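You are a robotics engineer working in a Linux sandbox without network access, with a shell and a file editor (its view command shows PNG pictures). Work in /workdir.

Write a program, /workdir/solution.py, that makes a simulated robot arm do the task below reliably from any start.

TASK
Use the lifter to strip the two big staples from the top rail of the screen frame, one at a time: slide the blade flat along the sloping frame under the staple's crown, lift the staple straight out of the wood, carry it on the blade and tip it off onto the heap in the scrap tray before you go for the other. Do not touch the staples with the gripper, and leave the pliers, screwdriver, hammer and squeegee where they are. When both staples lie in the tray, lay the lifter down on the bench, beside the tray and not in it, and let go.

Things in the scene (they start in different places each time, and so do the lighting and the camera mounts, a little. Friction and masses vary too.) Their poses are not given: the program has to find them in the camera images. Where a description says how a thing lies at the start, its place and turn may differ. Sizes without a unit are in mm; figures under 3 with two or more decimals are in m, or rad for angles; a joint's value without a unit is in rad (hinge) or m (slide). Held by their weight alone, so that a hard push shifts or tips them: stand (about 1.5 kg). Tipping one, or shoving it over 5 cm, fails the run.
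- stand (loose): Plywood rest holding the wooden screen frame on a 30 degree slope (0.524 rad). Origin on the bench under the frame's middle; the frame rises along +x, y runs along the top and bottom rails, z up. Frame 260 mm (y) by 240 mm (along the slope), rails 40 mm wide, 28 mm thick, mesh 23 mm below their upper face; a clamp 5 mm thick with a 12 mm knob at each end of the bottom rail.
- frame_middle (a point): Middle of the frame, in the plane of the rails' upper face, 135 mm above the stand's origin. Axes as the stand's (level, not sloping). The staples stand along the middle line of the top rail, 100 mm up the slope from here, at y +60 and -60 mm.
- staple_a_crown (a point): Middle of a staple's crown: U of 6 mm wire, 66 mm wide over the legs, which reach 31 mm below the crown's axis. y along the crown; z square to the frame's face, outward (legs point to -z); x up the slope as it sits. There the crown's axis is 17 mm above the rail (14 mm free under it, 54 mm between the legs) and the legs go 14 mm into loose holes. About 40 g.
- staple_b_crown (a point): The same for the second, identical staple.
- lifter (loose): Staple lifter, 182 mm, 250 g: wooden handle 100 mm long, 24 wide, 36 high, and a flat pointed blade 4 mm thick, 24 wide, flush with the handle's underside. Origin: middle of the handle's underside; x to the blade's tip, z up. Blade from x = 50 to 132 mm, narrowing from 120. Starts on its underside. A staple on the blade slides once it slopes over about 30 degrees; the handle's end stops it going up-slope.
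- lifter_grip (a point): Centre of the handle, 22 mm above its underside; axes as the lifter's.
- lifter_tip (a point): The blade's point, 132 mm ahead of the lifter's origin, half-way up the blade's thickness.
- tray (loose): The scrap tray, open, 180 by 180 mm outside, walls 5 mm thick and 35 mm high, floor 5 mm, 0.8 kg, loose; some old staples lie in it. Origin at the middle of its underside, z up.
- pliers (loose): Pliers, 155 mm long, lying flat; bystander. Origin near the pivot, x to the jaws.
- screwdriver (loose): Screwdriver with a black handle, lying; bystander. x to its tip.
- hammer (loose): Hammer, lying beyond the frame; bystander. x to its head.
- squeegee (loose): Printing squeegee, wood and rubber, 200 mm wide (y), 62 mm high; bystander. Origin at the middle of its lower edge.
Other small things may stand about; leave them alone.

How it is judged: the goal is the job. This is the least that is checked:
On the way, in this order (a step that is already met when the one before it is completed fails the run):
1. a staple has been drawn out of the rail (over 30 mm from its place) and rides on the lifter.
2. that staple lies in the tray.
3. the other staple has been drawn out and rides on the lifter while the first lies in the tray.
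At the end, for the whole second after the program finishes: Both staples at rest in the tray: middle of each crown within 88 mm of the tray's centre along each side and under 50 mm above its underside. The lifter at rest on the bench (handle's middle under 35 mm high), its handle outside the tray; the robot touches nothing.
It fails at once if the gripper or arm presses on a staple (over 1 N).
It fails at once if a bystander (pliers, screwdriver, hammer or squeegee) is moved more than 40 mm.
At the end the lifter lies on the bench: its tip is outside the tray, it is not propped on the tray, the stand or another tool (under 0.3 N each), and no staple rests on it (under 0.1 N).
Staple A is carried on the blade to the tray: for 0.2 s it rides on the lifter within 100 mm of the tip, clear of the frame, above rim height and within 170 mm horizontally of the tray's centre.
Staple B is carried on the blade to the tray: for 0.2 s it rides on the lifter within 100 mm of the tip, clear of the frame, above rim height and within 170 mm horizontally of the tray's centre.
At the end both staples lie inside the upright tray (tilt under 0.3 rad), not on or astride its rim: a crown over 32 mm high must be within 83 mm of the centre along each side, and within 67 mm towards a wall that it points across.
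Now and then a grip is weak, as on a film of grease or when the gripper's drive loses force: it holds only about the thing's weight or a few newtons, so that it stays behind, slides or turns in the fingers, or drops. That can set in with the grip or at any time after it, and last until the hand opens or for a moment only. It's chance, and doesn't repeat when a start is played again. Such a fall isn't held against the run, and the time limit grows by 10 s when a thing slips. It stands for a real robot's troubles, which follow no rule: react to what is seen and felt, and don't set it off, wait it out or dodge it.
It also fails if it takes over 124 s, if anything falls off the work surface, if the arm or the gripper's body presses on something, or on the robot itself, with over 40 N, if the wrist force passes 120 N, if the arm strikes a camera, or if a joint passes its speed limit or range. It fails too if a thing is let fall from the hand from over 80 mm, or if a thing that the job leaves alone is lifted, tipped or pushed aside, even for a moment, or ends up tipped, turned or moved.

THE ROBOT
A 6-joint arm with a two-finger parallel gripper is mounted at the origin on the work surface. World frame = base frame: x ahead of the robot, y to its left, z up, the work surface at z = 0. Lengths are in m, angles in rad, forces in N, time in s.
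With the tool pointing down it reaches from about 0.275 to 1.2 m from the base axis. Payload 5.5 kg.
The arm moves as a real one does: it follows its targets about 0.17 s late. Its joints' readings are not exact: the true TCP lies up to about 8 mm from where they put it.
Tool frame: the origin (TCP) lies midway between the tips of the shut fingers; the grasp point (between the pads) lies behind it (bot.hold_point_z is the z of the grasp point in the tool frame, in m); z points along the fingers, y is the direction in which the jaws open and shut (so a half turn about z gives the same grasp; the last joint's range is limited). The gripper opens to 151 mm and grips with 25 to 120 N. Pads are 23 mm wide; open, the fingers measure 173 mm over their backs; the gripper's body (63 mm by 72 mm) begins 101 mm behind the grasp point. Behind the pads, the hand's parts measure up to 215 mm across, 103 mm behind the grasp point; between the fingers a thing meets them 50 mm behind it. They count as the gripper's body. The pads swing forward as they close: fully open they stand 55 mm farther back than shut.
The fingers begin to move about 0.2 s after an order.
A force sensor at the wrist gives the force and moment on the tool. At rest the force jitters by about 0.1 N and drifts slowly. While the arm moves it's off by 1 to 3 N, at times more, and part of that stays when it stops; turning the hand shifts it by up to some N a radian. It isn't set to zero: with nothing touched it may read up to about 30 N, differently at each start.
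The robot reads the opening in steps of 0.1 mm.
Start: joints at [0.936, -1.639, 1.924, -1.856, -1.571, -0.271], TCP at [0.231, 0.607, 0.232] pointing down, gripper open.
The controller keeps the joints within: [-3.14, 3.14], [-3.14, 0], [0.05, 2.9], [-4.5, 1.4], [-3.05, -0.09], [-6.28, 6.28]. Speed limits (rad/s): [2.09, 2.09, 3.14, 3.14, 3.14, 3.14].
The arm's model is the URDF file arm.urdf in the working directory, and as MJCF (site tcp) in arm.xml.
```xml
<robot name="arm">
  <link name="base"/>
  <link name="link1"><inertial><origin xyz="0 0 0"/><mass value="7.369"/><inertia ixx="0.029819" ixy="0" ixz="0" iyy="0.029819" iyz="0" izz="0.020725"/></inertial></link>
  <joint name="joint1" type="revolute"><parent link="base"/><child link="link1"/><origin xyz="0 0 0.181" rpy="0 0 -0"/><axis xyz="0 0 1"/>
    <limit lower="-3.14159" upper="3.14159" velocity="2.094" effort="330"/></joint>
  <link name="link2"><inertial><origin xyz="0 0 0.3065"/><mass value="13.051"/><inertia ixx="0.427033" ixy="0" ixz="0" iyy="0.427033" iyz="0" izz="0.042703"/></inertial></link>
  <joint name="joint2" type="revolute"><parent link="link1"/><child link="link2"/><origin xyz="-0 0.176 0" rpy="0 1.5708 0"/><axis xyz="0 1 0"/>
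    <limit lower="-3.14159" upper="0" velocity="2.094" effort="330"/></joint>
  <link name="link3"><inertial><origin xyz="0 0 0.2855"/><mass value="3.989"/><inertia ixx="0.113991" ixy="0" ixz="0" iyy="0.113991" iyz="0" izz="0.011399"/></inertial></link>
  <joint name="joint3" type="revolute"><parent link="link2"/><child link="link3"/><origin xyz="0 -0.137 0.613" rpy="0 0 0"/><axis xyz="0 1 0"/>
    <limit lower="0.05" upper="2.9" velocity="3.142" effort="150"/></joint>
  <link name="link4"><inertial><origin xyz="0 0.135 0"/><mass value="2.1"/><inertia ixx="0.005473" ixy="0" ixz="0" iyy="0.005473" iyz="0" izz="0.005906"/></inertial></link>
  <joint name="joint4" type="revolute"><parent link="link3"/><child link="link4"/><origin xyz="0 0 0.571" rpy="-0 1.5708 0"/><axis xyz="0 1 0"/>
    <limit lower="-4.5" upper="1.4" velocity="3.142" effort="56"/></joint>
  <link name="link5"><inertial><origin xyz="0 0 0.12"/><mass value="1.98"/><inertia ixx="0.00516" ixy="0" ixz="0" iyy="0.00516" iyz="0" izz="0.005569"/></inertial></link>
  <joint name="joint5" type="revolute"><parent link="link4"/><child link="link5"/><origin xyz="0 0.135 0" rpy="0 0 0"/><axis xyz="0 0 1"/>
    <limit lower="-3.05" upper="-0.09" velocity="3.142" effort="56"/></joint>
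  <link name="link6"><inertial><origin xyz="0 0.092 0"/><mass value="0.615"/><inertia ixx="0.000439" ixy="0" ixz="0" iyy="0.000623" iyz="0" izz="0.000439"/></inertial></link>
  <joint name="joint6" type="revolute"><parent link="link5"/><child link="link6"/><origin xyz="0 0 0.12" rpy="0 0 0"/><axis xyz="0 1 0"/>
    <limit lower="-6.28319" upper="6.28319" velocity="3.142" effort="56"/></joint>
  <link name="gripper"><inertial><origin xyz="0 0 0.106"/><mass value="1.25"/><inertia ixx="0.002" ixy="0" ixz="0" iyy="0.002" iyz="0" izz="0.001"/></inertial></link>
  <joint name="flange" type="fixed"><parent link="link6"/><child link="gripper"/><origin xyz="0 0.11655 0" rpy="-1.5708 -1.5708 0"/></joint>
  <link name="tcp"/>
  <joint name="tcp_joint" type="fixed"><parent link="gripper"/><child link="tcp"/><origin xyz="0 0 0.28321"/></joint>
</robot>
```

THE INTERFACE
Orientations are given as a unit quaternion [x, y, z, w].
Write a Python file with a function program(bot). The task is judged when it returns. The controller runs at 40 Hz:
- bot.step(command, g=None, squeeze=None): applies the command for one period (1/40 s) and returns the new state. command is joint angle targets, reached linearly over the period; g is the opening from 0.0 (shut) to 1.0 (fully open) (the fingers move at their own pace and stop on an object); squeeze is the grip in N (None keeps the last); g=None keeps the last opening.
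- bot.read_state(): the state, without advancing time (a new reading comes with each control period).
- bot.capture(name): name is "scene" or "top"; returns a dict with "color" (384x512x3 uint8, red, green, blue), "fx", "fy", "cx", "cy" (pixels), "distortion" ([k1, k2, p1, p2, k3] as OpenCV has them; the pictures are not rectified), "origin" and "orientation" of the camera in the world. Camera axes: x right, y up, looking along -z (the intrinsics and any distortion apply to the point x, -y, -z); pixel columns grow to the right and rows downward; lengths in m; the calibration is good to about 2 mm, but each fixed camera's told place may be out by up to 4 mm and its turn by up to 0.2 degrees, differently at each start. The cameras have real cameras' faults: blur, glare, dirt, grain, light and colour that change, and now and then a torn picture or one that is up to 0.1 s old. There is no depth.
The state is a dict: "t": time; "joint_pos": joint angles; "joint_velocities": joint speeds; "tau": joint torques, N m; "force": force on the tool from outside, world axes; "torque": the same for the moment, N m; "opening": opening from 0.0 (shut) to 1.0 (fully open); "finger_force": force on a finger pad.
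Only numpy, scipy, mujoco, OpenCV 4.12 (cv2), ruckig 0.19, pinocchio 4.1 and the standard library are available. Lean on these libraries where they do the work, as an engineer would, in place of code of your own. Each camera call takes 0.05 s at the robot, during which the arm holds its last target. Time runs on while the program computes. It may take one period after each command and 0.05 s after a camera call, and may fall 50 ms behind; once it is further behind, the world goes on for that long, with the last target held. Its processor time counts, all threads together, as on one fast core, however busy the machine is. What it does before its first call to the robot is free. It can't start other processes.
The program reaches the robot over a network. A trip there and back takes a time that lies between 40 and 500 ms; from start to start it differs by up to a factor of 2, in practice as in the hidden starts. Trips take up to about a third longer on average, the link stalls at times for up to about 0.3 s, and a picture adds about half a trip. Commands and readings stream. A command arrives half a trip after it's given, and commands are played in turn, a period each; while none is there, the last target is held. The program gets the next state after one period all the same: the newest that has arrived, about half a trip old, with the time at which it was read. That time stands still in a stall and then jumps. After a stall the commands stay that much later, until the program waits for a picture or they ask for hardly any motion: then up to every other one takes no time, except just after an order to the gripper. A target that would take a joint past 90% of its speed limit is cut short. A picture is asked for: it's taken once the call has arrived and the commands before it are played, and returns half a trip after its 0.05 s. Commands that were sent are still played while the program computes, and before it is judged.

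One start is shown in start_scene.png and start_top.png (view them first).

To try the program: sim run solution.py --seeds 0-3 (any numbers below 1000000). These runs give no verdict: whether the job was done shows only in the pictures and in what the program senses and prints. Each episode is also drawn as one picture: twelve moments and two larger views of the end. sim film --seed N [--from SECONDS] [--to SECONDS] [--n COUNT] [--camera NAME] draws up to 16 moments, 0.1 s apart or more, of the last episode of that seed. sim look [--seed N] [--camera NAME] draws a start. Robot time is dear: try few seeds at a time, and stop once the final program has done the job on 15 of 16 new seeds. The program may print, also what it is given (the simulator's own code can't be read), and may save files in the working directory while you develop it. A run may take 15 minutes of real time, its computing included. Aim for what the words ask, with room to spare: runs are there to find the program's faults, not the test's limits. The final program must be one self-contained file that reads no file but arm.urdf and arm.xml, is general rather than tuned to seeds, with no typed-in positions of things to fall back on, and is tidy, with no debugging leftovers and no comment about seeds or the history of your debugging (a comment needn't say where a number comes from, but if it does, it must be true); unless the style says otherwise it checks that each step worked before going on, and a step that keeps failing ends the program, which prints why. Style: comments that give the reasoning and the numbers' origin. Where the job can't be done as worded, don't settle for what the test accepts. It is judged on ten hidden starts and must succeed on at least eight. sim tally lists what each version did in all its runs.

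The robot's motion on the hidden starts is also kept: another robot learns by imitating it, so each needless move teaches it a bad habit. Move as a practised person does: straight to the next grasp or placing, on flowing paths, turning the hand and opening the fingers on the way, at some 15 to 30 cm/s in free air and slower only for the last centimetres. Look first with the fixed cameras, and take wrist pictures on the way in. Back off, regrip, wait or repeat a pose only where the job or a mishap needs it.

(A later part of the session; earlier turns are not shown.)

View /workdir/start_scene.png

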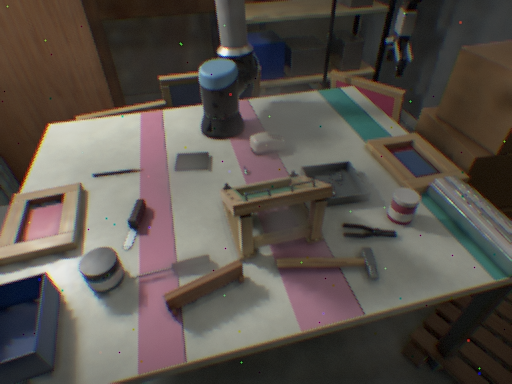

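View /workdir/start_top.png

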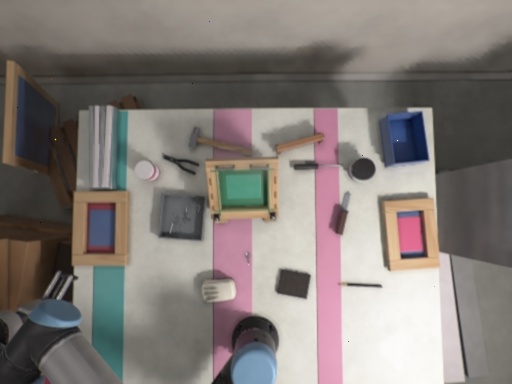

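```bash
cd /workdir; python - <<'E'
import re
s=open('solution.py').read()
def rep(a,b,n=1):
    global s
    assert s.count(a)==n,(a,s.count(a))
    s=s.replace(a,b)
rep('''        state = self.arm.state
        give = max(state["finger_force"] - 25, 0) / 28e3  # the pads give 1 mm for 28 N
        self.arm.guard, self.arm.orders = None, dict(g=state["opening"] + give / FULL_OPENING)
''','''        arm = self.arm
        arm.guard = None
        if arm.state["finger_force"] > SQUEEZE / 2:
            arm.orders = dict(g=0.35 * arm.state["opening"] + 0.65 * self.width / FULL_OPENING)
''')
rep('''"""Ease the grip to about 25 N, so that a lifter that sits too low gives way when it meets the bench.
        Shut fingers keep their force whatever squeeze is ordered, so they are opened by what the pads give."""''',
'''"""Ease the grip to about a third, so that a lifter that sits too low gives way when it meets the bench.
        Shut fingers keep their force whatever squeeze is ordered, so they are opened by part of the pads' give."""''')
rep("        self.held = np.linalg.inv(grasp)\n","        self.held, self.width = np.linalg.inv(grasp), width\n")
rep("self.let_go(width)","self.let_go()",2)
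rep("def let_go(self, width=0.024):\n        arm, opening = self.arm, (width + 0.03)","def let_go(self):\n        arm, opening = self.arm, (self.width + 0.03)")
rep("def set_down(self, place, width=0.024):","def set_down(self, place):")
rep("self.set_down(spot, 0.036)","self.set_down(spot)")
rep("0.004), 0.1)  # the turn","0.004))  # the turn")
rep('''self.let_go(max(0.024, arm.state["opening"] * FULL_OPENING))''',"self.let_go()")
rep("        self.holding = False\n        self.committed","        self.width = 0.024                # of the handle between the pads\n        self.holding = False\n        self.committed")
rep('''            fits.append((T, s - 0.25 * (1 - likely(T[:3, 3]))))''','''            # On its side the blade is a mere line, which any edge on the bench can stand in for.
            fits.append((T, s - 0.25 * (1 - likely(T[:3, 3])) - 0.04 * (lying is not LYING[0])))''')
rep("np.hypot(along, out) > 4","np.hypot(along, out) > 5")
rep("# a new staple gives 0.04 or more","# a new staple gives 0.035 to 0.13")
rep("gains up to 0.07","gains up to about 0.08")
open('dev/with_marks.py','w').write(s)
s=s.replace('''    def mark(self, *a, **k):
        pass

''','')
s=re.sub(r'^ *self\.mark\(.*\n','',s,flags=re.M)
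open('solution.py','w').write(s)
E
cat solution.py | sed -n '1,420p'; awk 'length>120' solution.py | wc -l
```

```bash
cd /workdir; sed -n '421,$p' solution.py | head -c 29000
```

```text
"""Strip two staples from a screen frame with a lifter and tip them into the scrap tray."""
from collections import deque
from itertools import product

import cv2
import mujoco
import numpy as np
from scipy.spatial.transform import Rotation

cv2.setNumThreads(1)

# ---------------------------------------------------------------- geometry


def pose(p=(0, 0, 0), yaw=0.0, pitch=0.0, roll=0.0):
    """4x4 transform, or a stack of them if the arguments are arrays. Pitch > 0 dips the x axis."""
    p = np.asarray(p, float)
    T = np.zeros(np.broadcast(p[..., 0], yaw, pitch, roll).shape + (4, 4))
    cy, sy, cp, sp, cr, sr = (f(a) for a in (yaw, pitch, roll) for f in (np.cos, np.sin))
    T[..., 0, 0], T[..., 0, 1], T[..., 0, 2] = cy * cp, cy * sp * sr - sy * cr, cy * sp * cr + sy * sr
    T[..., 1, 0], T[..., 1, 1], T[..., 1, 2] = sy * cp, sy * sp * sr + cy * cr, sy * sp * cr - cy * sr
    T[..., 2, 0], T[..., 2, 1], T[..., 2, 2] = -sp, cp * sr, cp * cr
    T[..., :3, 3] = p
    T[..., 3, 3] = 1
    return T


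def coords(T):
    """x, y, z, yaw, pitch, roll of a transform."""
    return np.r_[T[:3, 3], Rotation.from_matrix(T[:3, :3]).as_euler("ZYX")]


def flat(X):
    """Pose(s) on the bench from x, y, yaw."""
    X = np.asarray(X, float)
    return pose(X * [1, 1, 0], X[..., 2])


def raised(T, dz):
    return pose((0, 0, dz)) @ T


def apply(T, pts):
    pts = np.asarray(pts, float)
    shift = T[..., None, :3, 3] if pts.ndim > 1 else T[..., :3, 3]
    return pts @ np.swapaxes(T[..., :3, :3], -1, -2) + shift


def wrap(a):
    return (a + np.pi) % (2 * np.pi) - np.pi


def ramp(x, a, b):
    return np.clip((x - a) / (b - a), 0, 1)


def lattice(*axes):
    """All combinations of the values along each axis, one per row."""
    return np.stack(np.meshgrid(*axes, indexing="ij"), -1).reshape(-1, len(axes))


def span(half, step):
    n = round(half / step)
    return np.arange(-n, n + 1) * step


def gap(pts, T, hx, hy):
    """Distance in plan from points to a rectangle at pose T."""
    p = apply(np.linalg.inv(T), pts)
    return np.hypot(np.maximum(abs(p[..., 0]) - hx, 0), np.maximum(abs(p[..., 1]) - hy, 0))


def loop(corners):
    c = np.array(corners, float)
    return np.stack([c, np.roll(c, -1, 0)], 1)


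def rect(hx, hy, z):
    return loop([(hx, hy, z), (-hx, hy, z), (-hx, -hy, z), (hx, -hy, z)])


def box(hx, hy, z0, z1):
    low, high = rect(hx, hy, z0), rect(hx, hy, z1)
    return np.vstack([low, high, np.stack([low[:, 0], high[:, 0]], 1)])


def walls(hx, hy, width, z0, floor, z1):
    """Solids (low corner, high corner) of four walls round a floor."""
    return [((hx - width, -hy, z0), (hx, hy, z1)), ((-hx, -hy, z0), (width - hx, hy, z1)),
            ((-hx, hy - width, z0), (hx, hy, z1)), ((-hx, -hy, z0), (hx, width - hy, z1)),
            ((-hx, -hy, z0), (hx, hy, floor))]


# ---------------------------------------------------------------- the things (sizes from the task)

SLOPE = 0.524
FACE = pose((0, 0, 0.135), pitch=-SLOPE)  # in the stand's axes: x up the slope, z out of the rails
STAND_HALF = (0.125, 0.13)                # footprint of the sloping frame
STAPLE_X, STAPLE_Y, CROWN_Z = 0.100, 0.060, 0.017
TRAY_HALF = (0.09, 0.09)
TIP = pose((0.132, 0, 0))                 # in the lifter's axes: the blade's point, on its underside

# A model is its edges and the solids that can hide them.
FRAME = (np.vstack([box(0.12, 0.13, -0.028, 0), rect(0.08, 0.09, 0), rect(0.08, 0.09, -0.023)]),
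         walls(0.12, 0.13, 0.04, -0.028, -0.023, 0))
TRAY = (box(0.09, 0.09, 0, 0.035), [((-0.09, -0.09, 0), (0.09, 0.09, 0.035))])
STAND_BULK = [((-0.125, -0.13, 0), (0.0, 0.13, 0.135)), ((0.0, -0.13, 0), (0.125, 0.13, 0.195))]
HANDLE = (box(0.05, 0.012, 0, 0.036), [((-0.05, -0.012, 0), (0.05, 0.012, 0.036))])
BLADE = (loop([(0.05, -0.012, 0.003), (0.12, -0.012, 0.003), (0.132, 0, 0.003),
               (0.12, 0.012, 0.003), (0.05, 0.012, 0.003)])[:4], HANDLE[1])
IN_HANDLE = lattice(span(0.042, 0.014), (-0.006, 0.006), (0.007, 0.018, 0.03))
PAST_HANDLE = np.vstack([lattice((-0.066, -0.076), (-0.005, 0.005), [0.03]),
                         lattice((0.08, 0.095, 0.11), (-0.005, 0.005), [0.004])])
# Rough bulk of the shut fingers, the gripper and the wrist, in the tool's axes.
HAND = [((-0.013, 0.012, -0.05), (0.013, 0.024, 0)), ((-0.013, -0.024, -0.05), (0.013, -0.012, 0)),
        ((-0.016, 0.018, -0.13), (0.016, 0.055, -0.05)), ((-0.016, -0.055, -0.13), (0.016, -0.018, -0.05)),
        ((-0.038, -0.04, -0.25), (0.038, 0.04, -0.12)), ((-0.055, -0.055, -0.46), (0.055, 0.055, -0.25))]
# The lifter on its underside and on either side, in axes that stand under the handle's middle.
LYING = [pose((0, 0, z), roll=k * np.pi / 2) @ pose((0, 0, -0.018)) for k, z in ((0, 0.018), (1, 0.012), (-1, 0.012))]


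def staple_wires(leg):
    """A staple about its crown's middle: the ends of the crown that a blade leaves in sight, and the legs."""
    return np.array([wire for s in (1, -1) for wire in (((0, s * 0.015, 0), (0, s * 0.03, 0)),
                                                        ((0, s * 0.03, -0.002), (0, s * 0.03, -leg)))])


# ---------------------------------------------------------------- seeing

CAMERAS = ("top", "scene")
BENCH = ((0.15, 0.95), (-0.62, 0.62))  # x and y range of the work surface that is searched


def plan(step, z):
    """A grid of points over the bench at height z."""
    x, y = (np.arange(*r, step) for r in BENCH)
    return lattice(x, y, [z]).reshape(len(x), len(y), 3)


class View:
    """One picture with its camera. Colours are scaled so that the bare bench is white (1, 1, 1)."""

    def __init__(self, shot, shift=0.0):
        self.axes = Rotation.from_quat(shot["orientation"]).as_matrix() * [1, -1, -1]
        self.eye = np.array(shot["origin"], float)
        self.focal = np.array([shot["fx"], shot["fy"]])
        self.centre = np.array([shot["cx"], shot["cy"]]) + shift
        self.distortion = shot["distortion"]
        raw = np.ascontiguousarray(shot["color"])
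        median = cv2.medianBlur(raw, 3)
        stuck = cv2.absdiff(raw, median) > 70  # hot and dead pixels
        self.img = cv2.GaussianBlur(np.where(stuck, median, raw).astype(np.float32), (0, 0), 0.6)
        bench = self.at(plan(0.025, 0)).reshape(-1, 3)
        self.img /= np.median(bench[bench.sum(1) >= np.median(bench.sum(1))], 0).astype(np.float32)
        r, g, b = cv2.split(np.log(cv2.GaussianBlur(self.img, (0, 0), 0.7) + 0.03))
        self.dark = -np.log(self.img[..., 0] + 0.03)  # in red, where the bench's pink stripes hardly show
        # How much a pixel looks like the handle: dark, reddish, and not bluish as the stripes are.
        self.brown = (0.3 + 0.7 * ramp(r - g, 0.03, 0.14)) * ramp(g - b, -0.13, -0.03) * ramp(self.dark, 0.1, 0.5)
        self.wooden = ramp(r - b, 0.1, 0.3) * ramp(g - b, -0.03, 0.05)
        self.green = g - r

    def project(self, pts):
        q = (pts - self.eye) @ self.axes
        x, y = q[..., 0] / q[..., 2], q[..., 1] / q[..., 2]
        k1, k2, p1, p2, k3 = self.distortion
        r2 = x * x + y * y
        k = 1 + r2 * (k1 + r2 * (k2 + r2 * k3))
        return np.stack([x * k + 2 * p1 * x * y + p2 * (r2 + 2 * x * x),
                         y * k + 2 * p2 * x * y + p1 * (r2 + 2 * y * y)], -1) * self.focal + self.centre

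    def sample(self, uv, img=None):
        img = self.img if img is None else img
        where = uv.reshape(len(uv), -1, 2).astype(np.float32)
        out = cv2.remap(img, where, None, cv2.INTER_LINEAR, borderMode=cv2.BORDER_REPLICATE)
        return out.reshape(uv.shape[:-1] + img.shape[2:])

    def at(self, pts, img=None):
        return self.sample(self.project(pts), img)

    def hidden(self, pts, T, solids):
        """Which world points lie behind one of the solids of a thing at pose T."""
        inverse = np.linalg.inv(T)
        pts = apply(inverse, pts)[:, None]
        ray = apply(inverse, self.eye) - pts + 1e-9
        solids = np.asarray(solids, float)
        t0, t1 = (solids[:, 0] + 2e-4 - pts) / ray, (solids[:, 1] - 2e-4 - pts) / ray
        enter, leave = np.minimum(t0, t1).max(-1), np.maximum(t0, t1).min(-1)
        return ((enter < leave) & (leave > 0)).any(1)


class Outline:
    """The edges of a model near pose T that a view can see, cut into pieces of about 8 pixels."""

    def __init__(self, view, model, T, hand=None):
        edges, solids = model
        ends = view.project(apply(T, edges))
        cut = []
        for (a, b), px in zip(edges, np.linalg.norm(ends[:, 1] - ends[:, 0], axis=1)):
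            if px >= 3:
                p = a + np.linspace(0.7 / px, 1 - 0.7 / px, max(1, round(px / 8)) + 1)[:, None] * (b - a)
                cut += zip(p[:-1], p[1:])
        cut = np.array(cut)
        middles = apply(T, cut.mean(1))
        hidden = view.hidden(middles, T, solids)
        if hand is not None:
            hidden |= view.hidden(middles, hand, HAND)
        self.view, self.pieces = view, cut[~hidden]

    def score(self, Ts, reach):
        """Mean contrast across the edges for each pose, between points `reach` pixels to either side.

        The root keeps one strong edge from outvoting several faint ones, and hue counts double
        because shadows change only the brightness."""
        if not len(self.pieces):
            return np.zeros(len(Ts))
        uv = self.view.project(apply(Ts, self.pieces.reshape(-1, 3))).reshape(len(Ts), -1, 2, 1, 2)
        along = uv[:, :, 1] - uv[:, :, 0]
        length = np.linalg.norm(along, axis=-1, keepdims=True) + 1e-6
        across = along[..., ::-1] * [reach, -reach] / length
        p = uv[:, :, 0] + np.array([[0.125], [0.375], [0.625], [0.875]]) * along
        step = (self.view.sample(p + across) - self.view.sample(p - across)).mean(2)
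        contrast = np.linalg.norm(2 * step - step.mean(-1, keepdims=True), axis=-1)
        return np.average(np.sqrt(contrast + 0.02), axis=1, weights=length[0, :, 0, 0])


def maximise(score, starts, spread, rounds=7, count=48):
    """Refine the best of `starts` by cross-entropy search; score(X, reach) goes from coarse to fine."""
    rng = np.random.default_rng(0)
    starts = np.atleast_2d(starts)
    x, cov = starts[np.argmax(score(starts, 1.6))], np.diag(np.square(spread))
    weights = np.log((count // 6 + 0.5) / np.arange(1, count // 6 + 1))
    weights /= weights.sum()
    for reach in np.linspace(1.6, 0.85, rounds):
        d = rng.standard_normal((count // 2, len(x))) @ np.linalg.cholesky(cov).T
        d = np.vstack([0 * x, d, -d])
        d = d[np.argsort(-score(x + d, reach))[:len(weights)]]
        x, cov = x + weights @ d, 0.2 * cov + 0.6 * (d.T * weights) @ d
    return x, score(x[None], 0.85)[0]


def around(x, along, across, turn):
    """Poses (x, y, yaw) round x, shifted in its own axes."""
    return x + lattice(along, across, turn) @ flat(x)[:3, :3].T


def rectangles(grid, feature, half, band, yaws, count, allowed=1.0):
    """The best places (x, y, yaw) where a rectangle stands out in a plan view on all four sides."""
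    step = grid[1, 0, 0] - grid[0, 0, 0]
    size = int(np.hypot(*feature.shape))
    nx, ny, nb = (max(1, round(v / step)) for v in (*half, band))
    best, best_yaw = np.zeros(feature.shape, np.float32), np.zeros(feature.shape)
    for yaw in yaws:
        R = np.array([[np.cos(yaw), np.sin(yaw)], [-np.sin(yaw), np.cos(yaw)]])
        M = np.c_[R, (np.array(feature.shape[::-1]) - 1) / 2 - R @ [size / 2, size / 2]]
        turned = cv2.warpAffine(feature, M, (size, size), flags=cv2.INTER_LINEAR | cv2.WARP_INVERSE_MAP,
                                borderMode=cv2.BORDER_REPLICATE)
        sides, k = [], nb // 2 + 1
        for axis, n, kernel in ((0, nx, (2 * ny - 1, nb | 1)), (1, ny, (nb | 1, 2 * nx - 1))):
            strip = cv2.blur(turned, kernel)
            sides += [np.roll(strip, s * (n - k), axis) - np.roll(strip, s * (n + k), axis) for s in (1, -1)]
        score = cv2.warpAffine(np.min(sides, 0) + 0.3 * np.mean(sides, 0), M, feature.shape[::-1])
        best_yaw[score > best] = yaw
        best = np.maximum(best, score)
    best = (best * allowed).astype(np.float32)
    found = []
    for _ in range(count):
        i, j = np.unravel_index(np.argmax(best), best.shape)
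        found.append(np.array([*grid[i, j, :2], best_yaw[i, j]]))
        cv2.circle(best, (int(j), int(i)), max(nx, ny), -1.0, -1)
    return found


def find_stand(top, side):
    """The stand's x, y, yaw, the fit's score, and for each camera the pixel shift that makes them agree."""
    grid = plan(0.007, 0.125)
    mesh = np.clip(top.at(grid, top.green), -0.1, 0.1) - 0.1 * top.at(grid, top.wooden)  # green within wood

    def fit(x, columns, starts, spread, rounds):
        outlines = [Outline(v, FRAME, flat(x) @ FACE) for v in (top, side)]
        return maximise(lambda X, r: sum(o.score(flat(X[:, c]) @ FACE, r) for o, c in zip(outlines, columns)) / 2,
                        starts, spread, rounds, count=72)

    fits = [fit(x, ([0, 1, 2], [0, 1, 2]), around(x, span(0.018, 0.006), span(0.012, 0.006), span(0.12, 0.06)),
                (0.004, 0.004, 0.03), 4)
            for x in rectangles(grid, mesh, (0.07, 0.09), 0.02, np.radians(np.arange(-45, 46, 7.5)), 3)]
    x, _ = max(fits, key=lambda f: f[1])
    # Each camera's told pose is some mm off, so each gets an x and y of its own.
    apart = span(0.006, 0.002)
    own, score = fit(x, ([0, 1, 2], [3, 4, 2]), np.r_[x, x[:2]] + lattice(apart, [0], [0], apart, [0]),
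                     (0.003, 0.003, 0.012, 0.003, 0.003), 9)
    # The slanting scene camera is the poorer judge of x.
    x = np.array([0.65 * own[0] + 0.35 * own[3], (own[1] + own[4]) / 2, own[2]])
    shifts = [v.project(np.r_[p, FACE[2, 3]]) - v.project(np.r_[x[:2], FACE[2, 3]])
              for v, p in ((top, own[:2]), (side, own[3:]))]
    return x, score, shifts


def beside(stand, pts):
    """From 0 to 1, how well places suit the tray or the lifter at the start: they lie within
    a forearm's length of the stand, and the other tools lie beyond it."""
    away = gap(pts, flat(stand), *STAND_HALF)
    return (away > 0.04) * (1 - 0.6 * ramp(away, 0.28, 0.34)) * (1 - 0.6 * ramp(pts[..., 0] - stand[0], 0, 0.1))


def find_tray(views, stand):
    """The tray's x, y, yaw and the fit's score: a dark square away from the stand."""
    grid = plan(0.0075, 0.025)
    dark = sum(np.clip(v.at(grid, v.dark), -0.2, 0.8) for v in views)
    # Its shadow is as square as it is, but lighter: the tray's own walls must lie on dark pixels.
    ring = np.vstack([a + t * (b - a) for a, b in rect(0.083, 0.083, 0.025) for t in np.arange(0, 1, 0.125)])
    fits = []
    for x in rectangles(grid, dark, TRAY_HALF, 0.02, np.radians(np.arange(-45, 45, 6)), 4, beside(stand, grid)):
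        outlines = [Outline(v, TRAY, flat(x)) for v in views]

        def score(X, reach):
            return sum(o.score(flat(X), reach) + 0.2 * np.minimum(v.at(apply(flat(X), ring), v.dark), 1).mean(1)
                       for o, v in zip(outlines, views)) / 2
        fits.append(maximise(score, around(x, span(0.035, 0.007), span(0.035, 0.007), span(0.24, 0.08)),
                             (0.004, 0.004, 0.04), rounds=6))
    return max(fits, key=lambda f: f[1])


def lifter_score(views, T):
    """score(poses, reach) for a free lifter near pose T: its outline, and brown only where the handle is."""
    parts = [(v, Outline(v, HANDLE, T), Outline(v, BLADE, T)) for v in views]
    top = views[0]
    wood = np.maximum(top.brown, top.wooden)

    def score(Ts, reach):
        total = sum(0.55 * handle.score(Ts, reach) + 0.45 * blade.score(Ts, reach)
                    + 0.12 * v.at(apply(Ts, IN_HANDLE), v.brown).mean(1) for v, handle, blade in parts)
        sunk = np.maximum(-apply(Ts, [(-0.05, 0, 0.004), (0.132, 0, 0.004)])[..., 2].min(1), 0)  # into the bench
        return total / 2 - 0.2 * top.at(apply(Ts, PAST_HANDLE), wood).mean(1) - 10 * sunk
    return score


def find_lifter(views, likely, ground=np.eye(4), attitudes=LYING, count=2):
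    """Pose and score of the lifter lying on the plane `ground` in one of the `attitudes`.

    likely(points) rates places from 0 to 1; the `count` best places are tried."""
    grid = plan(0.004, 0.018)
    points = apply(ground, grid)
    brown = sum(v.at(points, v.brown) for v in views)
    fits = []
    for spot in rectangles(grid, brown, (0.055, 0.016), 0.012, np.radians(np.arange(-90, 90, 9)), count, likely(points)):
        for x0, lying in product((spot, spot + [0, 0, np.pi]), attitudes):
            score = lifter_score(views, ground @ flat(x0) @ lying)
            x, s = maximise(lambda X, r: score(ground @ flat(X) @ lying, r),
                            around(x0, span(0.028, 0.007), span(0.016, 0.004), span(0.28, 0.056)),
                            (0.004, 0.003, 0.04), rounds=6)
            T = ground @ flat(x) @ lying
            # On its side the blade is a mere line, which any edge on the bench can stand in for.
            fits.append((T, s - 0.25 * (1 - likely(T[:3, 3])) - 0.04 * (lying is not LYING[0])))
    return max(fits, key=lambda f: f[1])


def find_fallen(views, place, stand, tray):
    """Pose and score of a lifter that left the hand above `place`: on the bench, in the tray, on the frame or against it."""
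    def near(pts):
        return 1 - ramp(np.linalg.norm(pts[..., :2] - place[:2], axis=-1), 0.2, 0.4)

    def on_stand(pts):
        return gap(pts, flat(stand), *STAND_HALF) == 0

    def in_tray(pts):
        return gap(pts, flat(tray), *TRAY_HALF) == 0

    def slope(T):
        """The plane of T, with its origin moved so that the bench's search grid covers it."""
        return T @ pose((-np.mean(BENCH[0]), 0, 0))

    fits = [find_lifter(views, lambda p: near(p) * ~on_stand(p) * ~in_tray(p)),
            find_lifter(views, lambda p: near(p) * in_tray(p), pose((0, 0, 0.015))),
            find_lifter(views, lambda p: near(p) * on_stand(p), slope(flat(stand) @ FACE @ pose((0, 0, -0.012))))]
    # One that slides down the frame may end with its heel on the bench, leaning on the bottom rail's edge.
    edge = flat(stand) @ pose(apply(FACE, (-0.12, 0, 0)))
    for steep in (0.55, 0.75, 0.95):
        def leaning(pts):
            heel_down = abs(pts[..., 2] - 0.05 * np.sin(steep) - 0.004) < 0.012
            return near(pts) * heel_down * (gap(pts, edge, 0.15, 0.15) == 0)
        fits.append(find_lifter(views, leaning, slope(edge @ pose(pitch=-steep)), count=1))

    def propped(T, s):
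        """Let a fit tilt and rise, as on a rim or a rail, and believe that if it is clearly better."""
        score, seat = lifter_score(views, T), upright(T)

        def tilted(X):
            return seat @ pose(X[:, :3], X[:, 3], X[:, 4]) @ np.linalg.inv(seat) @ T
        starts = lattice(span(0.012, 0.006), span(0.004, 0.004), span(0.018, 0.006), [0], span(0.3, 0.06))
        x, better = maximise(lambda X, r: score(tilted(X), r), starts, (0.003, 0.002, 0.003, 0.03, 0.03))
        gain = better - score(T[None], 0.85)[0] - 0.03
        return (tilted(x[None])[0], s + gain) if gain > 0 else (T, s)
    return max((propped(*fit) for fit in fits), key=lambda f: f[1])


def upright(T):
    """For a lifter at pose T, axes under the handle's middle with z out of its uppermost face."""
    return max((T @ np.linalg.inv(lying) for lying in LYING), key=lambda U: U[2, 2])


def clutter_map(views, stand, tray):
    """From 0 to about 2 over plan(0.005, 0): how much each spot looks like something other than bare bench."""
    grid = plan(0.005, 0.0)
    points = grid.reshape(-1, 3)
    clutter = np.zeros(grid.shape[:2], np.float32)
    for v in views:
        # Things show as edges, as specks, or by being dark or wooden. The stripes run the length of the bench,
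        # so they drop out with each column's median. What the tray and stand hide says nothing.
        colour = cv2.GaussianBlur(np.log(v.at(grid) + 0.03), (0, 0), 0.8)
        plain = colour - np.median(colour, 0)
        edges = np.hypot(*np.gradient(cv2.GaussianBlur(plain[..., 0], (0, 0), 0.8)))
        grey = np.clip(128 + 100 * plain.mean(-1), 0, 255).astype(np.uint8)
        specks = cv2.absdiff(grey, cv2.medianBlur(grey, 11)).astype(np.float32)
        grain = np.median(specks)
        seen = np.max([ramp(edges, 0.025, 0.08), ramp(specks - 3 * grain, 3, 7),
                       ramp(-colour[..., 0], 0.5, 0.8), v.at(grid, v.wooden)], 0)
        hidden = v.hidden(points, flat(tray), TRAY[1]) | v.hidden(points, flat(stand), STAND_BULK)
        clutter += seen * (1 - cv2.dilate(hidden.reshape(grey.shape).astype(np.uint8), np.ones((7, 7))))
    return clutter

6
```

```text

def find_rest(views, stand, tray):
    """Pose on the emptiest bit of bench beside the tray, for laying the lifter down."""
    X = np.r_[tray[:2], 0] + lattice(span(0.24, 0.015), span(0.24, 0.015), span(1.5, 0.3))
    T = flat(X)
    # The lifter with a margin, and the room that the opening fingers need.
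    needed = apply(T, np.vstack([lattice(np.linspace(-0.07, 0.155, 10), span(0.03, 0.02), [0]),
                                 lattice((-0.01, 0.03), (-0.055, 0.055), [0])]))
    cell = ((needed[..., 1::-1] - (BENCH[1][0], BENCH[0][0])) / 0.005).astype(np.float32)
    clutter = cv2.dilate(cv2.blur(clutter_map(views, stand, tray), (2, 2)), np.ones((4, 4)))
    mess = cv2.remap(clutter, cell, None, cv2.INTER_LINEAR, borderValue=1.0)
    from_tray = gap(needed, flat(tray), *TRAY_HALF).min(1)
    usable = ((from_tray > 0.012) & (gap(needed, flat(stand), *STAND_HALF).min(1) > 0.03)
              & (gap(T[:, :3, 3], flat(stand), *STAND_HALF) > 0.11)  # half the hand's width
              & (np.hypot(X[:, 0], X[:, 1]) > 0.36))                 # clear of the arm's inner limit
    cost = mess.mean(1) + 0.3 * mess.max(1) + 0.03 * abs(X[:, 2]) + 1.5 * gap(needed, flat(tray), 0, 0).mean(1)
    return T[np.argmin(cost + 100 * ~usable)]


def find_held(views, background, T, hand, hold_z):
    """Where the lifter is that is believed to be at pose T over the mesh, in a hand at pose `hand`.

    Returns its pose if it has kept its seat in the fingers, so that only a shift in plan is open
    (the errors of arm, cameras and grasp); its pose if it may also have turned or slid; and by how
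    much the second fits better. `background` is the scene camera's view with the hand away."""
    top, side = views
    pivot = apply(np.linalg.inv(T) @ hand, (0, 0, hold_z))
    lengthwise, crosswise = np.linspace(0.06, 0.12, 7), span(0.007, 0.007)
    on_blade = lattice(lengthwise, crosswise, [0.004])
    round_blade = np.vstack([lattice(lengthwise, (-0.019, 0.019), [0.004]), lattice([0.14], crosswise, [0.004])])
    under_point = lattice((0.11, 0.125, 0.14), crosswise, [-0.011])
    # The frame has edges of its own. From above, the blade is told from them by not being green;
    # from the front, by what has changed, in hue more than in brightness because of the shadows.
    green = np.clip(top.green, 0, 0.25)
    change = cv2.GaussianBlur(np.log((side.img + 0.05) / (background.img + 0.05)), (0, 0), 0.6)
    brightness = change.mean(-1, keepdims=True)
    changed = np.minimum(np.hypot(brightness[..., 0] / 0.8, np.linalg.norm(change - brightness, axis=-1) / 0.16), 1)

    def place(X):
        X = np.pad(X, ((0, 0), (0, 4 - X.shape[1])))
        return pose(X[:, :3]) @ T @ pose(pivot, pitch=X[:, 3]) @ pose(-pivot)

    def contrast(view, img, Ts, high, low):
        return view.at(apply(Ts, high), img).mean(1) - view.at(apply(Ts, low), img).mean(1)

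    def scorer(T, side_weight=1.0, change_weight=0.4):
        parts = [(w * k, Outline(v, model, T, hand)) for v, w in ((top, 1), (side, side_weight))
                 for model, k in ((HANDLE, 0.4), (BLADE, 0.6))]

        def score(X, reach):
            Ts = place(X)
            return (sum(w * outline.score(Ts, reach) for w, outline in parts)
                    + contrast(top, green, Ts, round_blade, on_blade)
                    + change_weight * contrast(side, changed, Ts, on_blade[9:], under_point)
                    - 0.03 * np.square(X[:, :3] / 0.02).sum(1))
        return score

    seated, _ = maximise(scorer(T, 0.3, 0.0), lattice(span(0.024, 0.003), span(0.015, 0.003)),
                         (0.002, 0.002), rounds=5)
    # The scene camera looks along the blade, so it is the one that shows a turn. Its 2 mm of doubt
    # in height are granted to the seated pose as well.
    plain = scorer(T)(np.r_[seated, 0, 0] + lattice([0], [0], span(0.002, 0.001), [0]), 0.85).max()
    fits = []
    for pitch in (-0.4, 0.0, 0.4, 0.8):
        starts = lattice(span(0.02, 0.005), [seated[1]], (-0.015, -0.0075, 0), pitch + span(0.2, 0.04))
        fits.append(maximise(scorer(place(np.array([[0, 0, 0, pitch]]))[0]), starts,
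                             (0.003, 0.001, 0.003, 0.03), rounds=4))
    free, best = max(fits, key=lambda f: f[1])
    return place(seated[None])[0], place(free[None])[0], best - plain


def frame_shift(top, face, hand):
    """How far the frame appears from where it was found, having been nudged or because the picture is torn."""
    outline = Outline(top, FRAME, face, hand)
    shifts = lattice(span(0.012, 0.001), span(0.016, 0.001), [0])
    score = outline.score(pose(shifts) @ face, 1.0)
    return shifts[np.argmax(score)] if score.max() > score[len(shifts) // 2] + 0.03 else np.zeros(3)


def ridges(view, wires, Ts):
    """For each pose, how much the wires stand out from both their sides, and how much bluer they are."""
    uv = view.project(apply(Ts, wires.reshape(-1, 3))).reshape(len(Ts), -1, 2, 1, 2)
    along = uv[:, :, 1] - uv[:, :, 0]
    length = np.linalg.norm(along, axis=-1, keepdims=True) + 1e-6
    across = along[..., ::-1] * [2.2, -2.2] / length  # the wire is about 2 pixels thick
    p = uv[:, :, 0] + np.linspace(0.1, 0.9, 5)[:, None] * along
    wire, left, right = (np.log(view.sample(q) + 0.05).mean(2) for q in (p, p + across, p - across))
    contrast = np.maximum(((wire - left) * (wire - right)).sum(-1), 0) ** 0.25
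    blue = (wire - (left + right) / 2) @ [-0.5, -0.5, 1]
    return [np.average(v, axis=1, weights=length[0, :, 0, 0]) for v in (contrast, blue)]


def staple_in_rail(side, face, y):
    """Two measures of a staple standing at y. Steel may be dark or gleam, but is bluer than wood and mesh."""
    Ts = face @ pose(lattice([STAPLE_X], y + span(0.002, 0.002), CROWN_Z + span(0.002, 0.001)))
    contrast, blue = ridges(side, staple_wires(0.015), Ts)
    return np.array([contrast.max() ** 2, blue.max()])


def staple_on_blade(views, T):
    """How well a staple fits that hangs anywhere on the blade, at any skew and swing."""
    yaw = coords(T)[3]

    def score(X, _):
        Ts = pose(apply(T, X[:, :3]), yaw + X[:, 3], X[:, 4], X[:, 5])
        return sum(ridges(v, staple_wires(0.028), Ts)[0] for v in views) / 2
    starts = lattice(np.arange(0.054, 0.11, 0.004), span(0.012, 0.004), [0.007], span(0.6, 0.15), [0], [0])
    return maximise(score, starts, (0.003, 0.003, 0.002, 0.1, 0.2, 0.1))[1]


def heap_change(before, after, tray):
    """How strongly thin lines have appeared on the tray's floor. Shadows are broad and are filtered out."""
    axis = span(0.078, 0.002)
    floor = apply(flat(tray), lattice(axis, axis, [0.012]).reshape(len(axis), len(axis), 3))
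    changes = []
    for old, new in zip(before, after):
        d = cv2.GaussianBlur(np.log((new.at(floor).mean(-1) + 0.05) / (old.at(floor).mean(-1) + 0.05)), (0, 0), 0.8)
        thin = np.maximum(*(cv2.morphologyEx(d, op, np.ones((7, 7))) for op in (cv2.MORPH_TOPHAT, cv2.MORPH_BLACKHAT)))
        changes.append(np.percentile(thin, 97) - 2.5 * np.median(thin))  # the median stands for the grain
    return max(changes)


# ---------------------------------------------------------------- moving

DT = 1 / 40
FAST, TURN_RATE = 0.28, 1.0  # m/s and rad/s in free air


class Arm:
    """Streams straight Cartesian legs through a 0.4 s window, which rounds their starts, ends and corners."""
    WINDOW = np.hanning(18)[1:-1] / np.hanning(18).sum()

    def __init__(self, bot):
        self.bot = bot
        self.model = mujoco.MjModel.from_xml_path("arm.xml")
        self.data = mujoco.MjData(self.model)
        self.state = bot.read_state()
        self.sent = np.array(self.state["joint_pos"])
        self.orders = {}   # for the gripper, sent with the next command
        self.guard = None  # called after every period; may raise
        self.halt()

    def fk(self, q):
        self.data.qpos[:] = q
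        mujoco.mj_kinematics(self.model, self.data)
        T = pose(self.data.site("tcp").xpos)
        T[:3, :3] = self.data.site("tcp").xmat.reshape(3, 3)
        return T

    def ik(self, T, q):
        J = np.zeros((6, 6))
        for _ in range(20):
            now = self.fk(q)
            error = np.r_[T[:3, 3] - now[:3, 3], Rotation.from_matrix(T[:3, :3] @ now[:3, :3].T).as_rotvec()]
            if abs(error).max() < 2e-5:
                return q
            mujoco.mj_comPos(self.model, self.data)
            mujoco.mj_jacSite(self.model, self.data, J[:3], J[3:], self.model.site("tcp").id)
            q = q + np.linalg.solve(J.T @ J + 1e-5 * np.eye(6), J.T @ error)
        raise Failure("a pose is out of the arm's reach")

    @property
    def goal(self):
        """The TCP pose at which the legs given so far end."""
        return self.fk(self.targets[-1])

    @property
    def measured(self):
        return self.fk(self.state["joint_pos"])

    def halt(self):
        """Stop at the last command sent, dropping what is left in the window."""
        self.targets = deque([self.sent] * len(self.WINDOW), len(self.WINDOW))

    def step(self, q=None):
        self.targets.append(self.targets[-1] if q is None else q)
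        self.sent = self.WINDOW @ np.array(self.targets)
        self.state = self.bot.step(self.sent, **self.orders)
        self.orders = {}
        if self.guard:
            self.guard()

    def move(self, point, legs, stop=None):
        """Take `point` (a pose in the tool's axes) along legs of (pose, speed). False if stop() cut in."""
        to_tool = np.linalg.inv(point)
        for T, speed in legs:
            start = coords(self.goal @ point)
            d = coords(T) - start
            d[3:] = wrap(d[3:])
            n = int(max(np.linalg.norm(d[:3]) / speed, np.linalg.norm(d[3:]) / TURN_RATE) / DT) + 1
            for x in start + np.arange(1, n + 1)[:, None] / n * d:
                self.step(self.ik(pose(x[:3], *x[3:]) @ to_tool, self.targets[-1]))
                if stop and stop():
                    return False
        return True

    def wait(self, seconds, stop=None):
        for _ in range(round(seconds / DT)):
            self.step()
            if stop and stop():
                return False
        return True

    def finish(self, extra=0.0, stop=None):
        """Let the window run out, and wait `extra` seconds more."""
        return self.wait((len(self.WINDOW) - 1) * DT + extra, stop)


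# ---------------------------------------------------------------- the job

FULL_OPENING = 0.151
SQUEEZE = 80.0
# The hand leans forward on the handle, which keeps the wrist out of the arm's inner limit on the slope.
GRASP_LEAN = 0.2
# Point down by this much, the blade meets the rail with its springy point while the handle's heel,
# a far stiffer contact, is still 11 mm above the bottom rail.
DIP = 0.06
TIP_OFF = 0.9  # rad, well past the 30 degrees at which a staple starts to slide


def handle_grasp(lean=GRASP_LEAN):
    """The tool's pose on the handle: a little ahead of its middle, towards the weight of the steel blade,
    with the fingertips 13 mm off the bench, which is more than the arm's error."""
    return pose((0.010, 0, 0.013), pitch=lean) @ pose(roll=np.pi)


class Failure(Exception):
    """The job cannot go on."""


class Mishap(Exception):
    """The lifter has slipped, dropped or bumped into something, and needs a fresh look and a fresh grip."""


class Job:
    def __init__(self, bot):
        self.bot, self.arm = bot, Arm(bot)
        self.no_load = np.array(self.arm.state["force"])
        self.held = np.linalg.inv(handle_grasp())  # in the tool's axes: the pose under the handle's middle
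        self.width = 0.024                # of the handle between the pads
        self.holding = False
        self.committed = False            # a staple is coming out or riding, so that the only way is on
        self.weak_for = 0
        self.heap = None                  # pictures from before a staple was tipped off, until it is seen in the tray
        self.missing = 0                  # staples that left the rail and were not seen in the tray

    # ---- looking

    def view(self, name):
        return View(self.bot.capture(name), self.shifts[CAMERAS.index(name)])

    def look(self):
        return [self.view(name) for name in CAMERAS]

    def survey(self, find):
        """Find the stand, and with find(views, stand) -> (scores by name, result) whatever else is wanted.
        Poor fits, as from a torn picture, get new pictures."""
        good = dict(stand=0.44, tray=0.52, lifter=0.48)  # just under what right fits score in ordinary pictures
        tries = []
        for _ in range(3):
            shots = [self.bot.capture(name) for name in CAMERAS]
            stand, score, shifts = find_stand(*map(View, shots))
            views = [View(*pair) for pair in zip(shots, shifts)]
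            scores, result = find(views, stand)
            worst = min((s / good[name], name) for name, s in dict(scores, stand=score).items())
            tries.append((worst, stand, shifts, views, result))
            if worst[0] >= 1:
                break
        (quality, name), self.stand, self.shifts, views, result = max(tries, key=lambda t: t[0])
        if quality < 0.7:
            raise Failure(f"cannot make out the {name}")
        self.face, self.background = flat(self.stand) @ FACE, views[1]
        return views, result

    def begin(self):
        def find(views, stand):
            tray, tray_score = find_tray(views, stand)
            lifter, score = find_lifter(views, lambda p: beside(stand, p) * (gap(p, flat(tray), *TRAY_HALF) > 0.15),
                                        attitudes=LYING[:1], count=6)
            return dict(tray=tray_score, lifter=score), (tray, lifter)

        views, (self.tray, self.home) = self.survey(find)
        self.rest = find_rest(views, self.stand, self.tray)
        # The staple nearer the tray goes first, so that the second is never carried over a standing one.
        near = self.side_of(flat(self.tray)) * STAPLE_Y
        self.staples = [near, -near]
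        self.standing = {y: staple_in_rail(views[1], self.face, y) for y in self.staples}
        # What is brown now, apart from the lifter, can be ignored if the lifter has to be looked for again.
        self.old_brown = [cv2.circle(cv2.dilate(v.brown, np.ones((3, 3))),
                                     v.project(apply(self.home, (0.03, 0, 0.02))).astype(int).tolist(), 35, 0, -1)
                          for v in views]

    def look_again(self, place):
        """Take the empty hand out of the cameras' way and find the lifter, last known above `place`."""
        def find(views, stand):
            for v, old in zip(views, self.old_brown):
                v.brown = np.maximum(v.brown - old, 0)
            lifter, score = find_fallen(views, place, stand, self.tray)
            return dict(lifter=score), lifter

        here = self.arm.goal @ self.held
        aside = pose((0.25, np.copysign(0.55, here[1, 3]), 0.25), coords(here)[3])
        self.arm.move(self.held, [(raised(here, 0.06), 0.15)] + self.route(raised(here, 0.06), aside))
        self.arm.finish()
        views, lifter = self.survey(find)
        if self.heap is not None and self.heap_grew(views):
            self.heap = None
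        return lifter

    def side_of(self, T):
        return np.sign(apply(np.linalg.inv(self.face), T[:3, 3])[1])

    def on_face(self, x, y, z, pitch=DIP):
        return self.face @ pose((x, y, z), pitch=pitch)

    # ---- feeling

    def empty(self):
        return self.arm.state["opening"] < 0.08  # the handle reads 0.14

    def ease_grip(self):
        """Ease the grip to about a third, so that a lifter that sits too low gives way when it meets the bench.
        Shut fingers keep their force whatever squeeze is ordered, so they are opened by part of the pads' give."""
        arm = self.arm
        arm.guard = None
        if arm.state["finger_force"] > SQUEEZE / 2:
            arm.orders = dict(g=0.35 * arm.state["opening"] + 0.65 * self.width / FULL_OPENING)

    def watch_grip(self):
        if self.empty():
            self.holding = False
            raise Mishap("the lifter left the fingers")
        self.weak_for = self.weak_for + 1 if self.arm.state["finger_force"] < SQUEEZE / 3 else 0
        if self.weak_for >= 4 and not self.committed:
            raise Mishap("the grip went weak")
        # Near the bench the closing pads press the lifter down; higher up nothing should push this hard.
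        if self.arm.measured[2, 3] > 0.06 and self.load() > 25:
            raise Mishap("the lifter bumped into something")

    def load(self):
        return np.linalg.norm(self.arm.state["force"] - self.no_load)

    def push(self, direction, newtons):
        """A stop() that fires when the force along `direction` has risen this much within 0.4 s.
        Over so short a time the sensor's drift does not matter."""
        recent = deque(maxlen=16)

        def stop():
            recent.append(self.arm.state["force"] @ direction)
            return recent[-1] - recent[0] > newtons
        return stop

    # ---- moving

    def route(self, start, end, clearance=0.05, depth=2):
        """Legs for the lifter's pose: straight, but bent where it would graze the stand or come too near the base."""
        a, d = coords(start), coords(end) - coords(start)
        d[3:] = wrap(d[3:])
        X = a + np.linspace(0.1, 0.9, 17)[:, None] * d
        T = pose(X[:, :3], *X[:, 3:].T)
        ends = apply(T, [(-0.05, 0, 0), (0.132, 0, 0)])
        # The lower bound keeps the way above the clamps' knobs on the bottom rail.
        uphill = np.clip(apply(np.linalg.inv(flat(self.stand)), ends)[..., 0], -0.06, 0.11)
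        aside = np.maximum(gap(ends, flat(self.stand), *STAND_HALF) - clearance, 0)
        needed = FACE[2, 3] + uphill * np.tan(SLOPE) + clearance - 3 * aside
        detour = np.c_[X[:, :2] * np.maximum(0.34 / np.hypot(*X[:, :2].T) - 1, 0)[:, None],
                       np.maximum(needed - ends[..., 2], 0).max(1)]
        size = np.linalg.norm(detour, axis=1)
        if depth == 0 or size.max() < 0.01:
            return [(end, FAST)]
        via = pose(detour[size.argmax()]) @ T[size.argmax()]
        return self.route(start, via, clearance, depth - 1) + self.route(via, end, clearance, depth - 1)

    def grip(self, seat, grasp, width):
        """Close on the handle, `width` across, with the tool at pose `grasp` in the axes `seat`."""
        arm = self.arm
        # Of the two grasps half a turn apart, take the one that keeps the wrist as it is.
        grasp = max((grasp, grasp @ pose(yaw=np.pi)), key=lambda G: (seat @ G)[:3, 0] @ arm.goal[:3, 0])
        self.held, self.width = np.linalg.inv(grasp), width
        arm.orders = dict(g=(width + 0.035) / FULL_OPENING)  # room for the errors of arm and cameras
        legs = (self.route(arm.goal @ self.held, seat @ pose((0, 0, 0.08)))
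                + [(seat @ pose((0, 0, 0.02)), 0.18), (seat, 0.08)])

        def bumped():
            return self.load() > 15
        if not (arm.move(self.held, legs, bumped) and arm.finish(0, bumped)):
            arm.halt()
            raise Mishap("the fingers met something on the way to the handle")
        arm.orders = dict(g=0.0, squeeze=SQUEEZE)
        firm = not arm.wait(1.8, lambda: arm.state["finger_force"] > 0.7 * SQUEEZE)
        # Squeezed, the pads give about 3 mm.
        if not firm or abs(arm.state["opening"] * FULL_OPENING + 0.003 - width) > 0.007:
            self.let_go()
            raise Mishap("no firm grip on the handle")
        self.holding, self.weak_for, arm.guard = True, 0, self.watch_grip
        arm.move(self.held, [(seat @ pose((0, 0, 0.04)), 0.15)])

    def let_go(self):
        arm, opening = self.arm, (self.width + 0.03) / FULL_OPENING
        self.holding, arm.guard, arm.orders = False, None, dict(g=opening)
        if arm.wait(2.5, lambda: arm.state["opening"] > opening - 0.07):
            raise Failure("the fingers do not open")

    def set_down(self, place):
        """Lower the lifter from 35 mm above `place` on the bench and let go."""
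        arm = self.arm
        # The bench is at the height where the lifter was picked up. Pressing a whole face on it
        # would cost some 30 N a mm, so the handle is left 2.5 mm to settle.
        down, landed = raised(place, 0.0025), self.push((0, 0, 1), 6)
        arm.wait(DT)  # a fresh reading for the guard
        self.ease_grip()
        if not (arm.move(self.held, [(raised(down, 0.01), 0.07), (down, 0.03)], landed) and arm.finish(0.1, landed)):
            arm.halt()
        doubtful = arm.state["finger_force"] < 1 or (arm.goal @ self.held - down)[2, 3] > 0.008
        self.let_go()
        if doubtful:
            raise Mishap("the lifter did not come down as expected")

    def pick(self, lifter):
        """Take the lifter by its handle, however it lies; if there is work left, with its underside down."""
        seat = upright(lifter)
        top_face = lifter[:3, 2] @ seat[:3, :3]
        on_side = abs(top_face[1]) > 0.5
        # However steeply it lies, the hand stays near the vertical, where it clears the stand and the arm reaches.
        pitch = coords(seat)[4]
        lean = np.clip(pitch + GRASP_LEAN, -0.35, 0.35) - pitch
        self.grip(seat, handle_grasp(lean), 0.036 if on_side else 0.024)
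        if seat[2, 2] < 0.98 or seat[2, 3] > 0.008:
            raise Mishap("a lifter that was not flat on the bench is not seated well enough to work with")
        if self.staples and on_side:
            self.grip(self.turn_up(np.sign(top_face[1])), handle_grasp(), 0.024)

    def turn_up(self, towards):
        """Right a lifter held on its side, its top face `towards` +y or -y. Returns its new pose on the bench.

        The fingers are in the way of its underside, so it is put on the open bench where it first lay,
        crosswise with its top to the robot, and then turned over by the two ends of its handle."""
        arm = self.arm
        middle = (self.home[0, 3], self.stand[1] + 0.32 * self.side_of(self.home), 0)  # the open hand clears the stand
        spot = pose(middle, towards * np.pi / 2) @ pose((-0.04, 0, 0))
        arm.move(self.held, self.route(arm.goal @ self.held, raised(spot, 0.1)) + [(raised(spot, 0.035), 0.18)])
        self.set_down(spot)
        arm.move(self.held, [(raised(spot, 0.08), 0.2)])
        # Leaning 0.7 rad back, the pads miss both bench and blade. At this opening they stand 18 mm behind the TCP.
        ends = pose(spot[:3, 3])
        self.grip(ends, pose((0, 0, 0.0145), pitch=-0.7) @ pose((0, 0, -0.018), roll=np.pi), 0.1)
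        turned = ends @ pose((0, 0, 0.018), pitch=np.pi / 2) @ pose((0, 0, -0.012))
        self.held = self.held @ np.linalg.inv(turned) @ spot
        arm.move(self.held, [(raised(spot, 0.035), 0.1)])
        self.set_down(raised(spot, 0.004))  # the turn has made its height less certain
        arm.move(np.eye(4), [(arm.goal @ pose((0, 0, -0.09)), 0.2)])
        return spot

    def park(self):
        """Put a lifter whose seat in the fingers is not known back where it first lay. Returns where it was last held."""
        arm = self.arm
        here = arm.goal @ self.held
        legs = []
        if np.linalg.norm((here - self.home)[:2, 3]) > 0.08:
            # Coming down backwards keeps a hanging point from jamming on the bench.
            clear, above = raised(here, 0.04), raised(self.home @ pose((0.05, 0, 0)), 0.12)
            legs = [(clear, 0.15)] + self.route(clear, above, 0.08)
        # Should it fall out on the way, the shut fingers must not come down on it. So they stop above its
        # height until the readings have caught up; lower down it meets the bench before it can leave the pads.
        if arm.move(self.held, legs + [(raised(self.home, 0.035), 0.15)], self.empty) and arm.finish(0.6, self.empty):
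            self.ease_grip()
            if not arm.move(self.held, [(raised(self.home, 0.004), 0.02)], lambda: self.load() > 15):
                arm.halt()
        place = (arm.measured @ self.held)[:3, 3]
        arm.finish()
        self.let_go()
        return place

    def hover(self, y):
        """Bring the blade over the mesh just short of the staple at y, and take pictures there."""
        arm, back = self.arm, np.linalg.inv(TIP)
        here = arm.goal @ self.held
        y = np.copysign(0.04, y)  # here the whole blade shows against plain mesh
        arm.move(self.held, self.route(here, self.on_face(0.055, y + 0.025 * self.side_of(here), 0.045) @ back)
                 + [(self.on_face(0.06, y, 0.028) @ back, 0.15)])
        arm.finish(0.15)  # the arm runs 0.17 s late
        return self.look()

    def aim(self, views):
        """The blade's point in the tool's axes, such that it meets the frame as the cameras see the two."""
        hand = self.arm.goal
        for last in (False, True):
            seated, free, gain = find_held(views, self.background, hand @ self.held, hand, self.bot.hold_point_z)
            sag = ((seated - free) @ TIP)[:3, 3] @ self.face[:3, 2]
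            if gain < 0.1 or abs(sag) < 0.005:  # a lifter that has not moved gains up to about 0.08
                return np.linalg.inv(hand) @ pose(-frame_shift(views[0], self.face, hand)) @ seated @ TIP
            if last:
                raise Mishap("the lifter has moved in the fingers")
            views = self.look()

    def slide_under(self, y, tip):
        """Set the blade's point on the top rail and slide it under the crown. Returns the sliding height."""
        arm, to_face = self.arm, np.linalg.inv(self.face)
        arm.wait(DT)  # a fresh reading, taken at rest
        free = np.array(arm.state["force"])
        rising = self.push(self.face[:3, 2], 1.1)

        def felt():
            """Where the point is and what pushes on it, in the frame's axes."""
            return (to_face @ arm.measured @ tip)[:3, 3], to_face[:3, :3] @ (arm.state["force"] - free)

        def touched():
            (_, _, z), (along, _, out) = felt()
            slow = z < 0.0065  # higher up the arm is still moving fast enough to disturb the sensor
            if np.hypot(along, out) > 5 and (not slow or -along > 1.5 * out):
                raise Mishap("the blade met the frame too soon")
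            return rising() and slow and out > 0.8

        def blocked():
            (x, _, _), (along, _, _) = felt()
            return x > 0.093 and along < -6  # the stand starts to slide at about 13 N

        try:
            # There are only 14 mm under the crown, so the rail's height is found by touch, on the strip between
            # its inner edge (x = 80 mm) and the crown. Slowly, for news of a touch comes up to a second late,
            # and at first no deeper than the cameras' doubt.
            legs = [(self.on_face(0.081, y, 0.012), 0.08), (self.on_face(0.089, y, 0.005), 0.03),
                    (self.on_face(0.086, y, -0.004), 0.007)]
            if (arm.move(tip, legs, touched) and arm.finish(0.5, touched)
                    and arm.move(tip, [(self.on_face(0.086, y, -0.008), 0.007)], touched) and arm.finish(0.6, touched)):
                raise Mishap("the blade gives way or finds no rail")
            arm.halt()
            # 2 mm up from there it skims the wood without dragging the stand along. It levels out as it goes,
            # and stops 50 mm past the crown, which leaves the handle 29 mm short of it.
            z = felt()[0][2] + 0.002
            legs = [(self.on_face(0.088, y, z), 0.03), (self.on_face(0.1, y, z, 0.02), 0.04),
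                    (self.on_face(0.15, y, z, 0.02), 0.06)]
            if not arm.move(tip, legs, blocked):
                raise Mishap("the blade is blocked")
        except Mishap:
            arm.guard = None
            arm.halt()
            z = (to_face @ arm.goal @ tip)[2, 3]
            arm.move(tip, [(self.on_face(0.065, y, z + 0.004), 0.08)])  # out from under the crown
            raise
        return z

    def draw_out(self, y, tip, z):
        """Lift square to the frame, along the staple's legs. True if the staple came along."""
        self.committed = True
        # The legs are out after 22 mm: 8 of play under the crown and 14 in the holes.
        self.arm.move(tip, [(self.on_face(0.15, y, z + 0.03, 0.02), 0.06), (self.on_face(0.15, y, z + 0.055, 0.02), 0.12)])
        self.arm.finish()
        side = self.view("scene")
        left = np.mean(staple_in_rail(side, self.face, y) / np.maximum(self.standing[y], 0.03))
        # An empty rail keeps up to about half of its staple's marks. In doubt the blade has a say:
        # loaded it scores about 0.5, bare about 0.3.
        if left > 0.5:
            riding = staple_on_blade([self.view("top"), side], self.arm.goal @ tip @ np.linalg.inv(TIP))
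            self.committed = left - 0.7 < 2 * (riding - 0.4)
        return self.committed

    def tip_off(self):
        """Carry the staple to the tray, point up so that it stays on, and let it slide off just a
```

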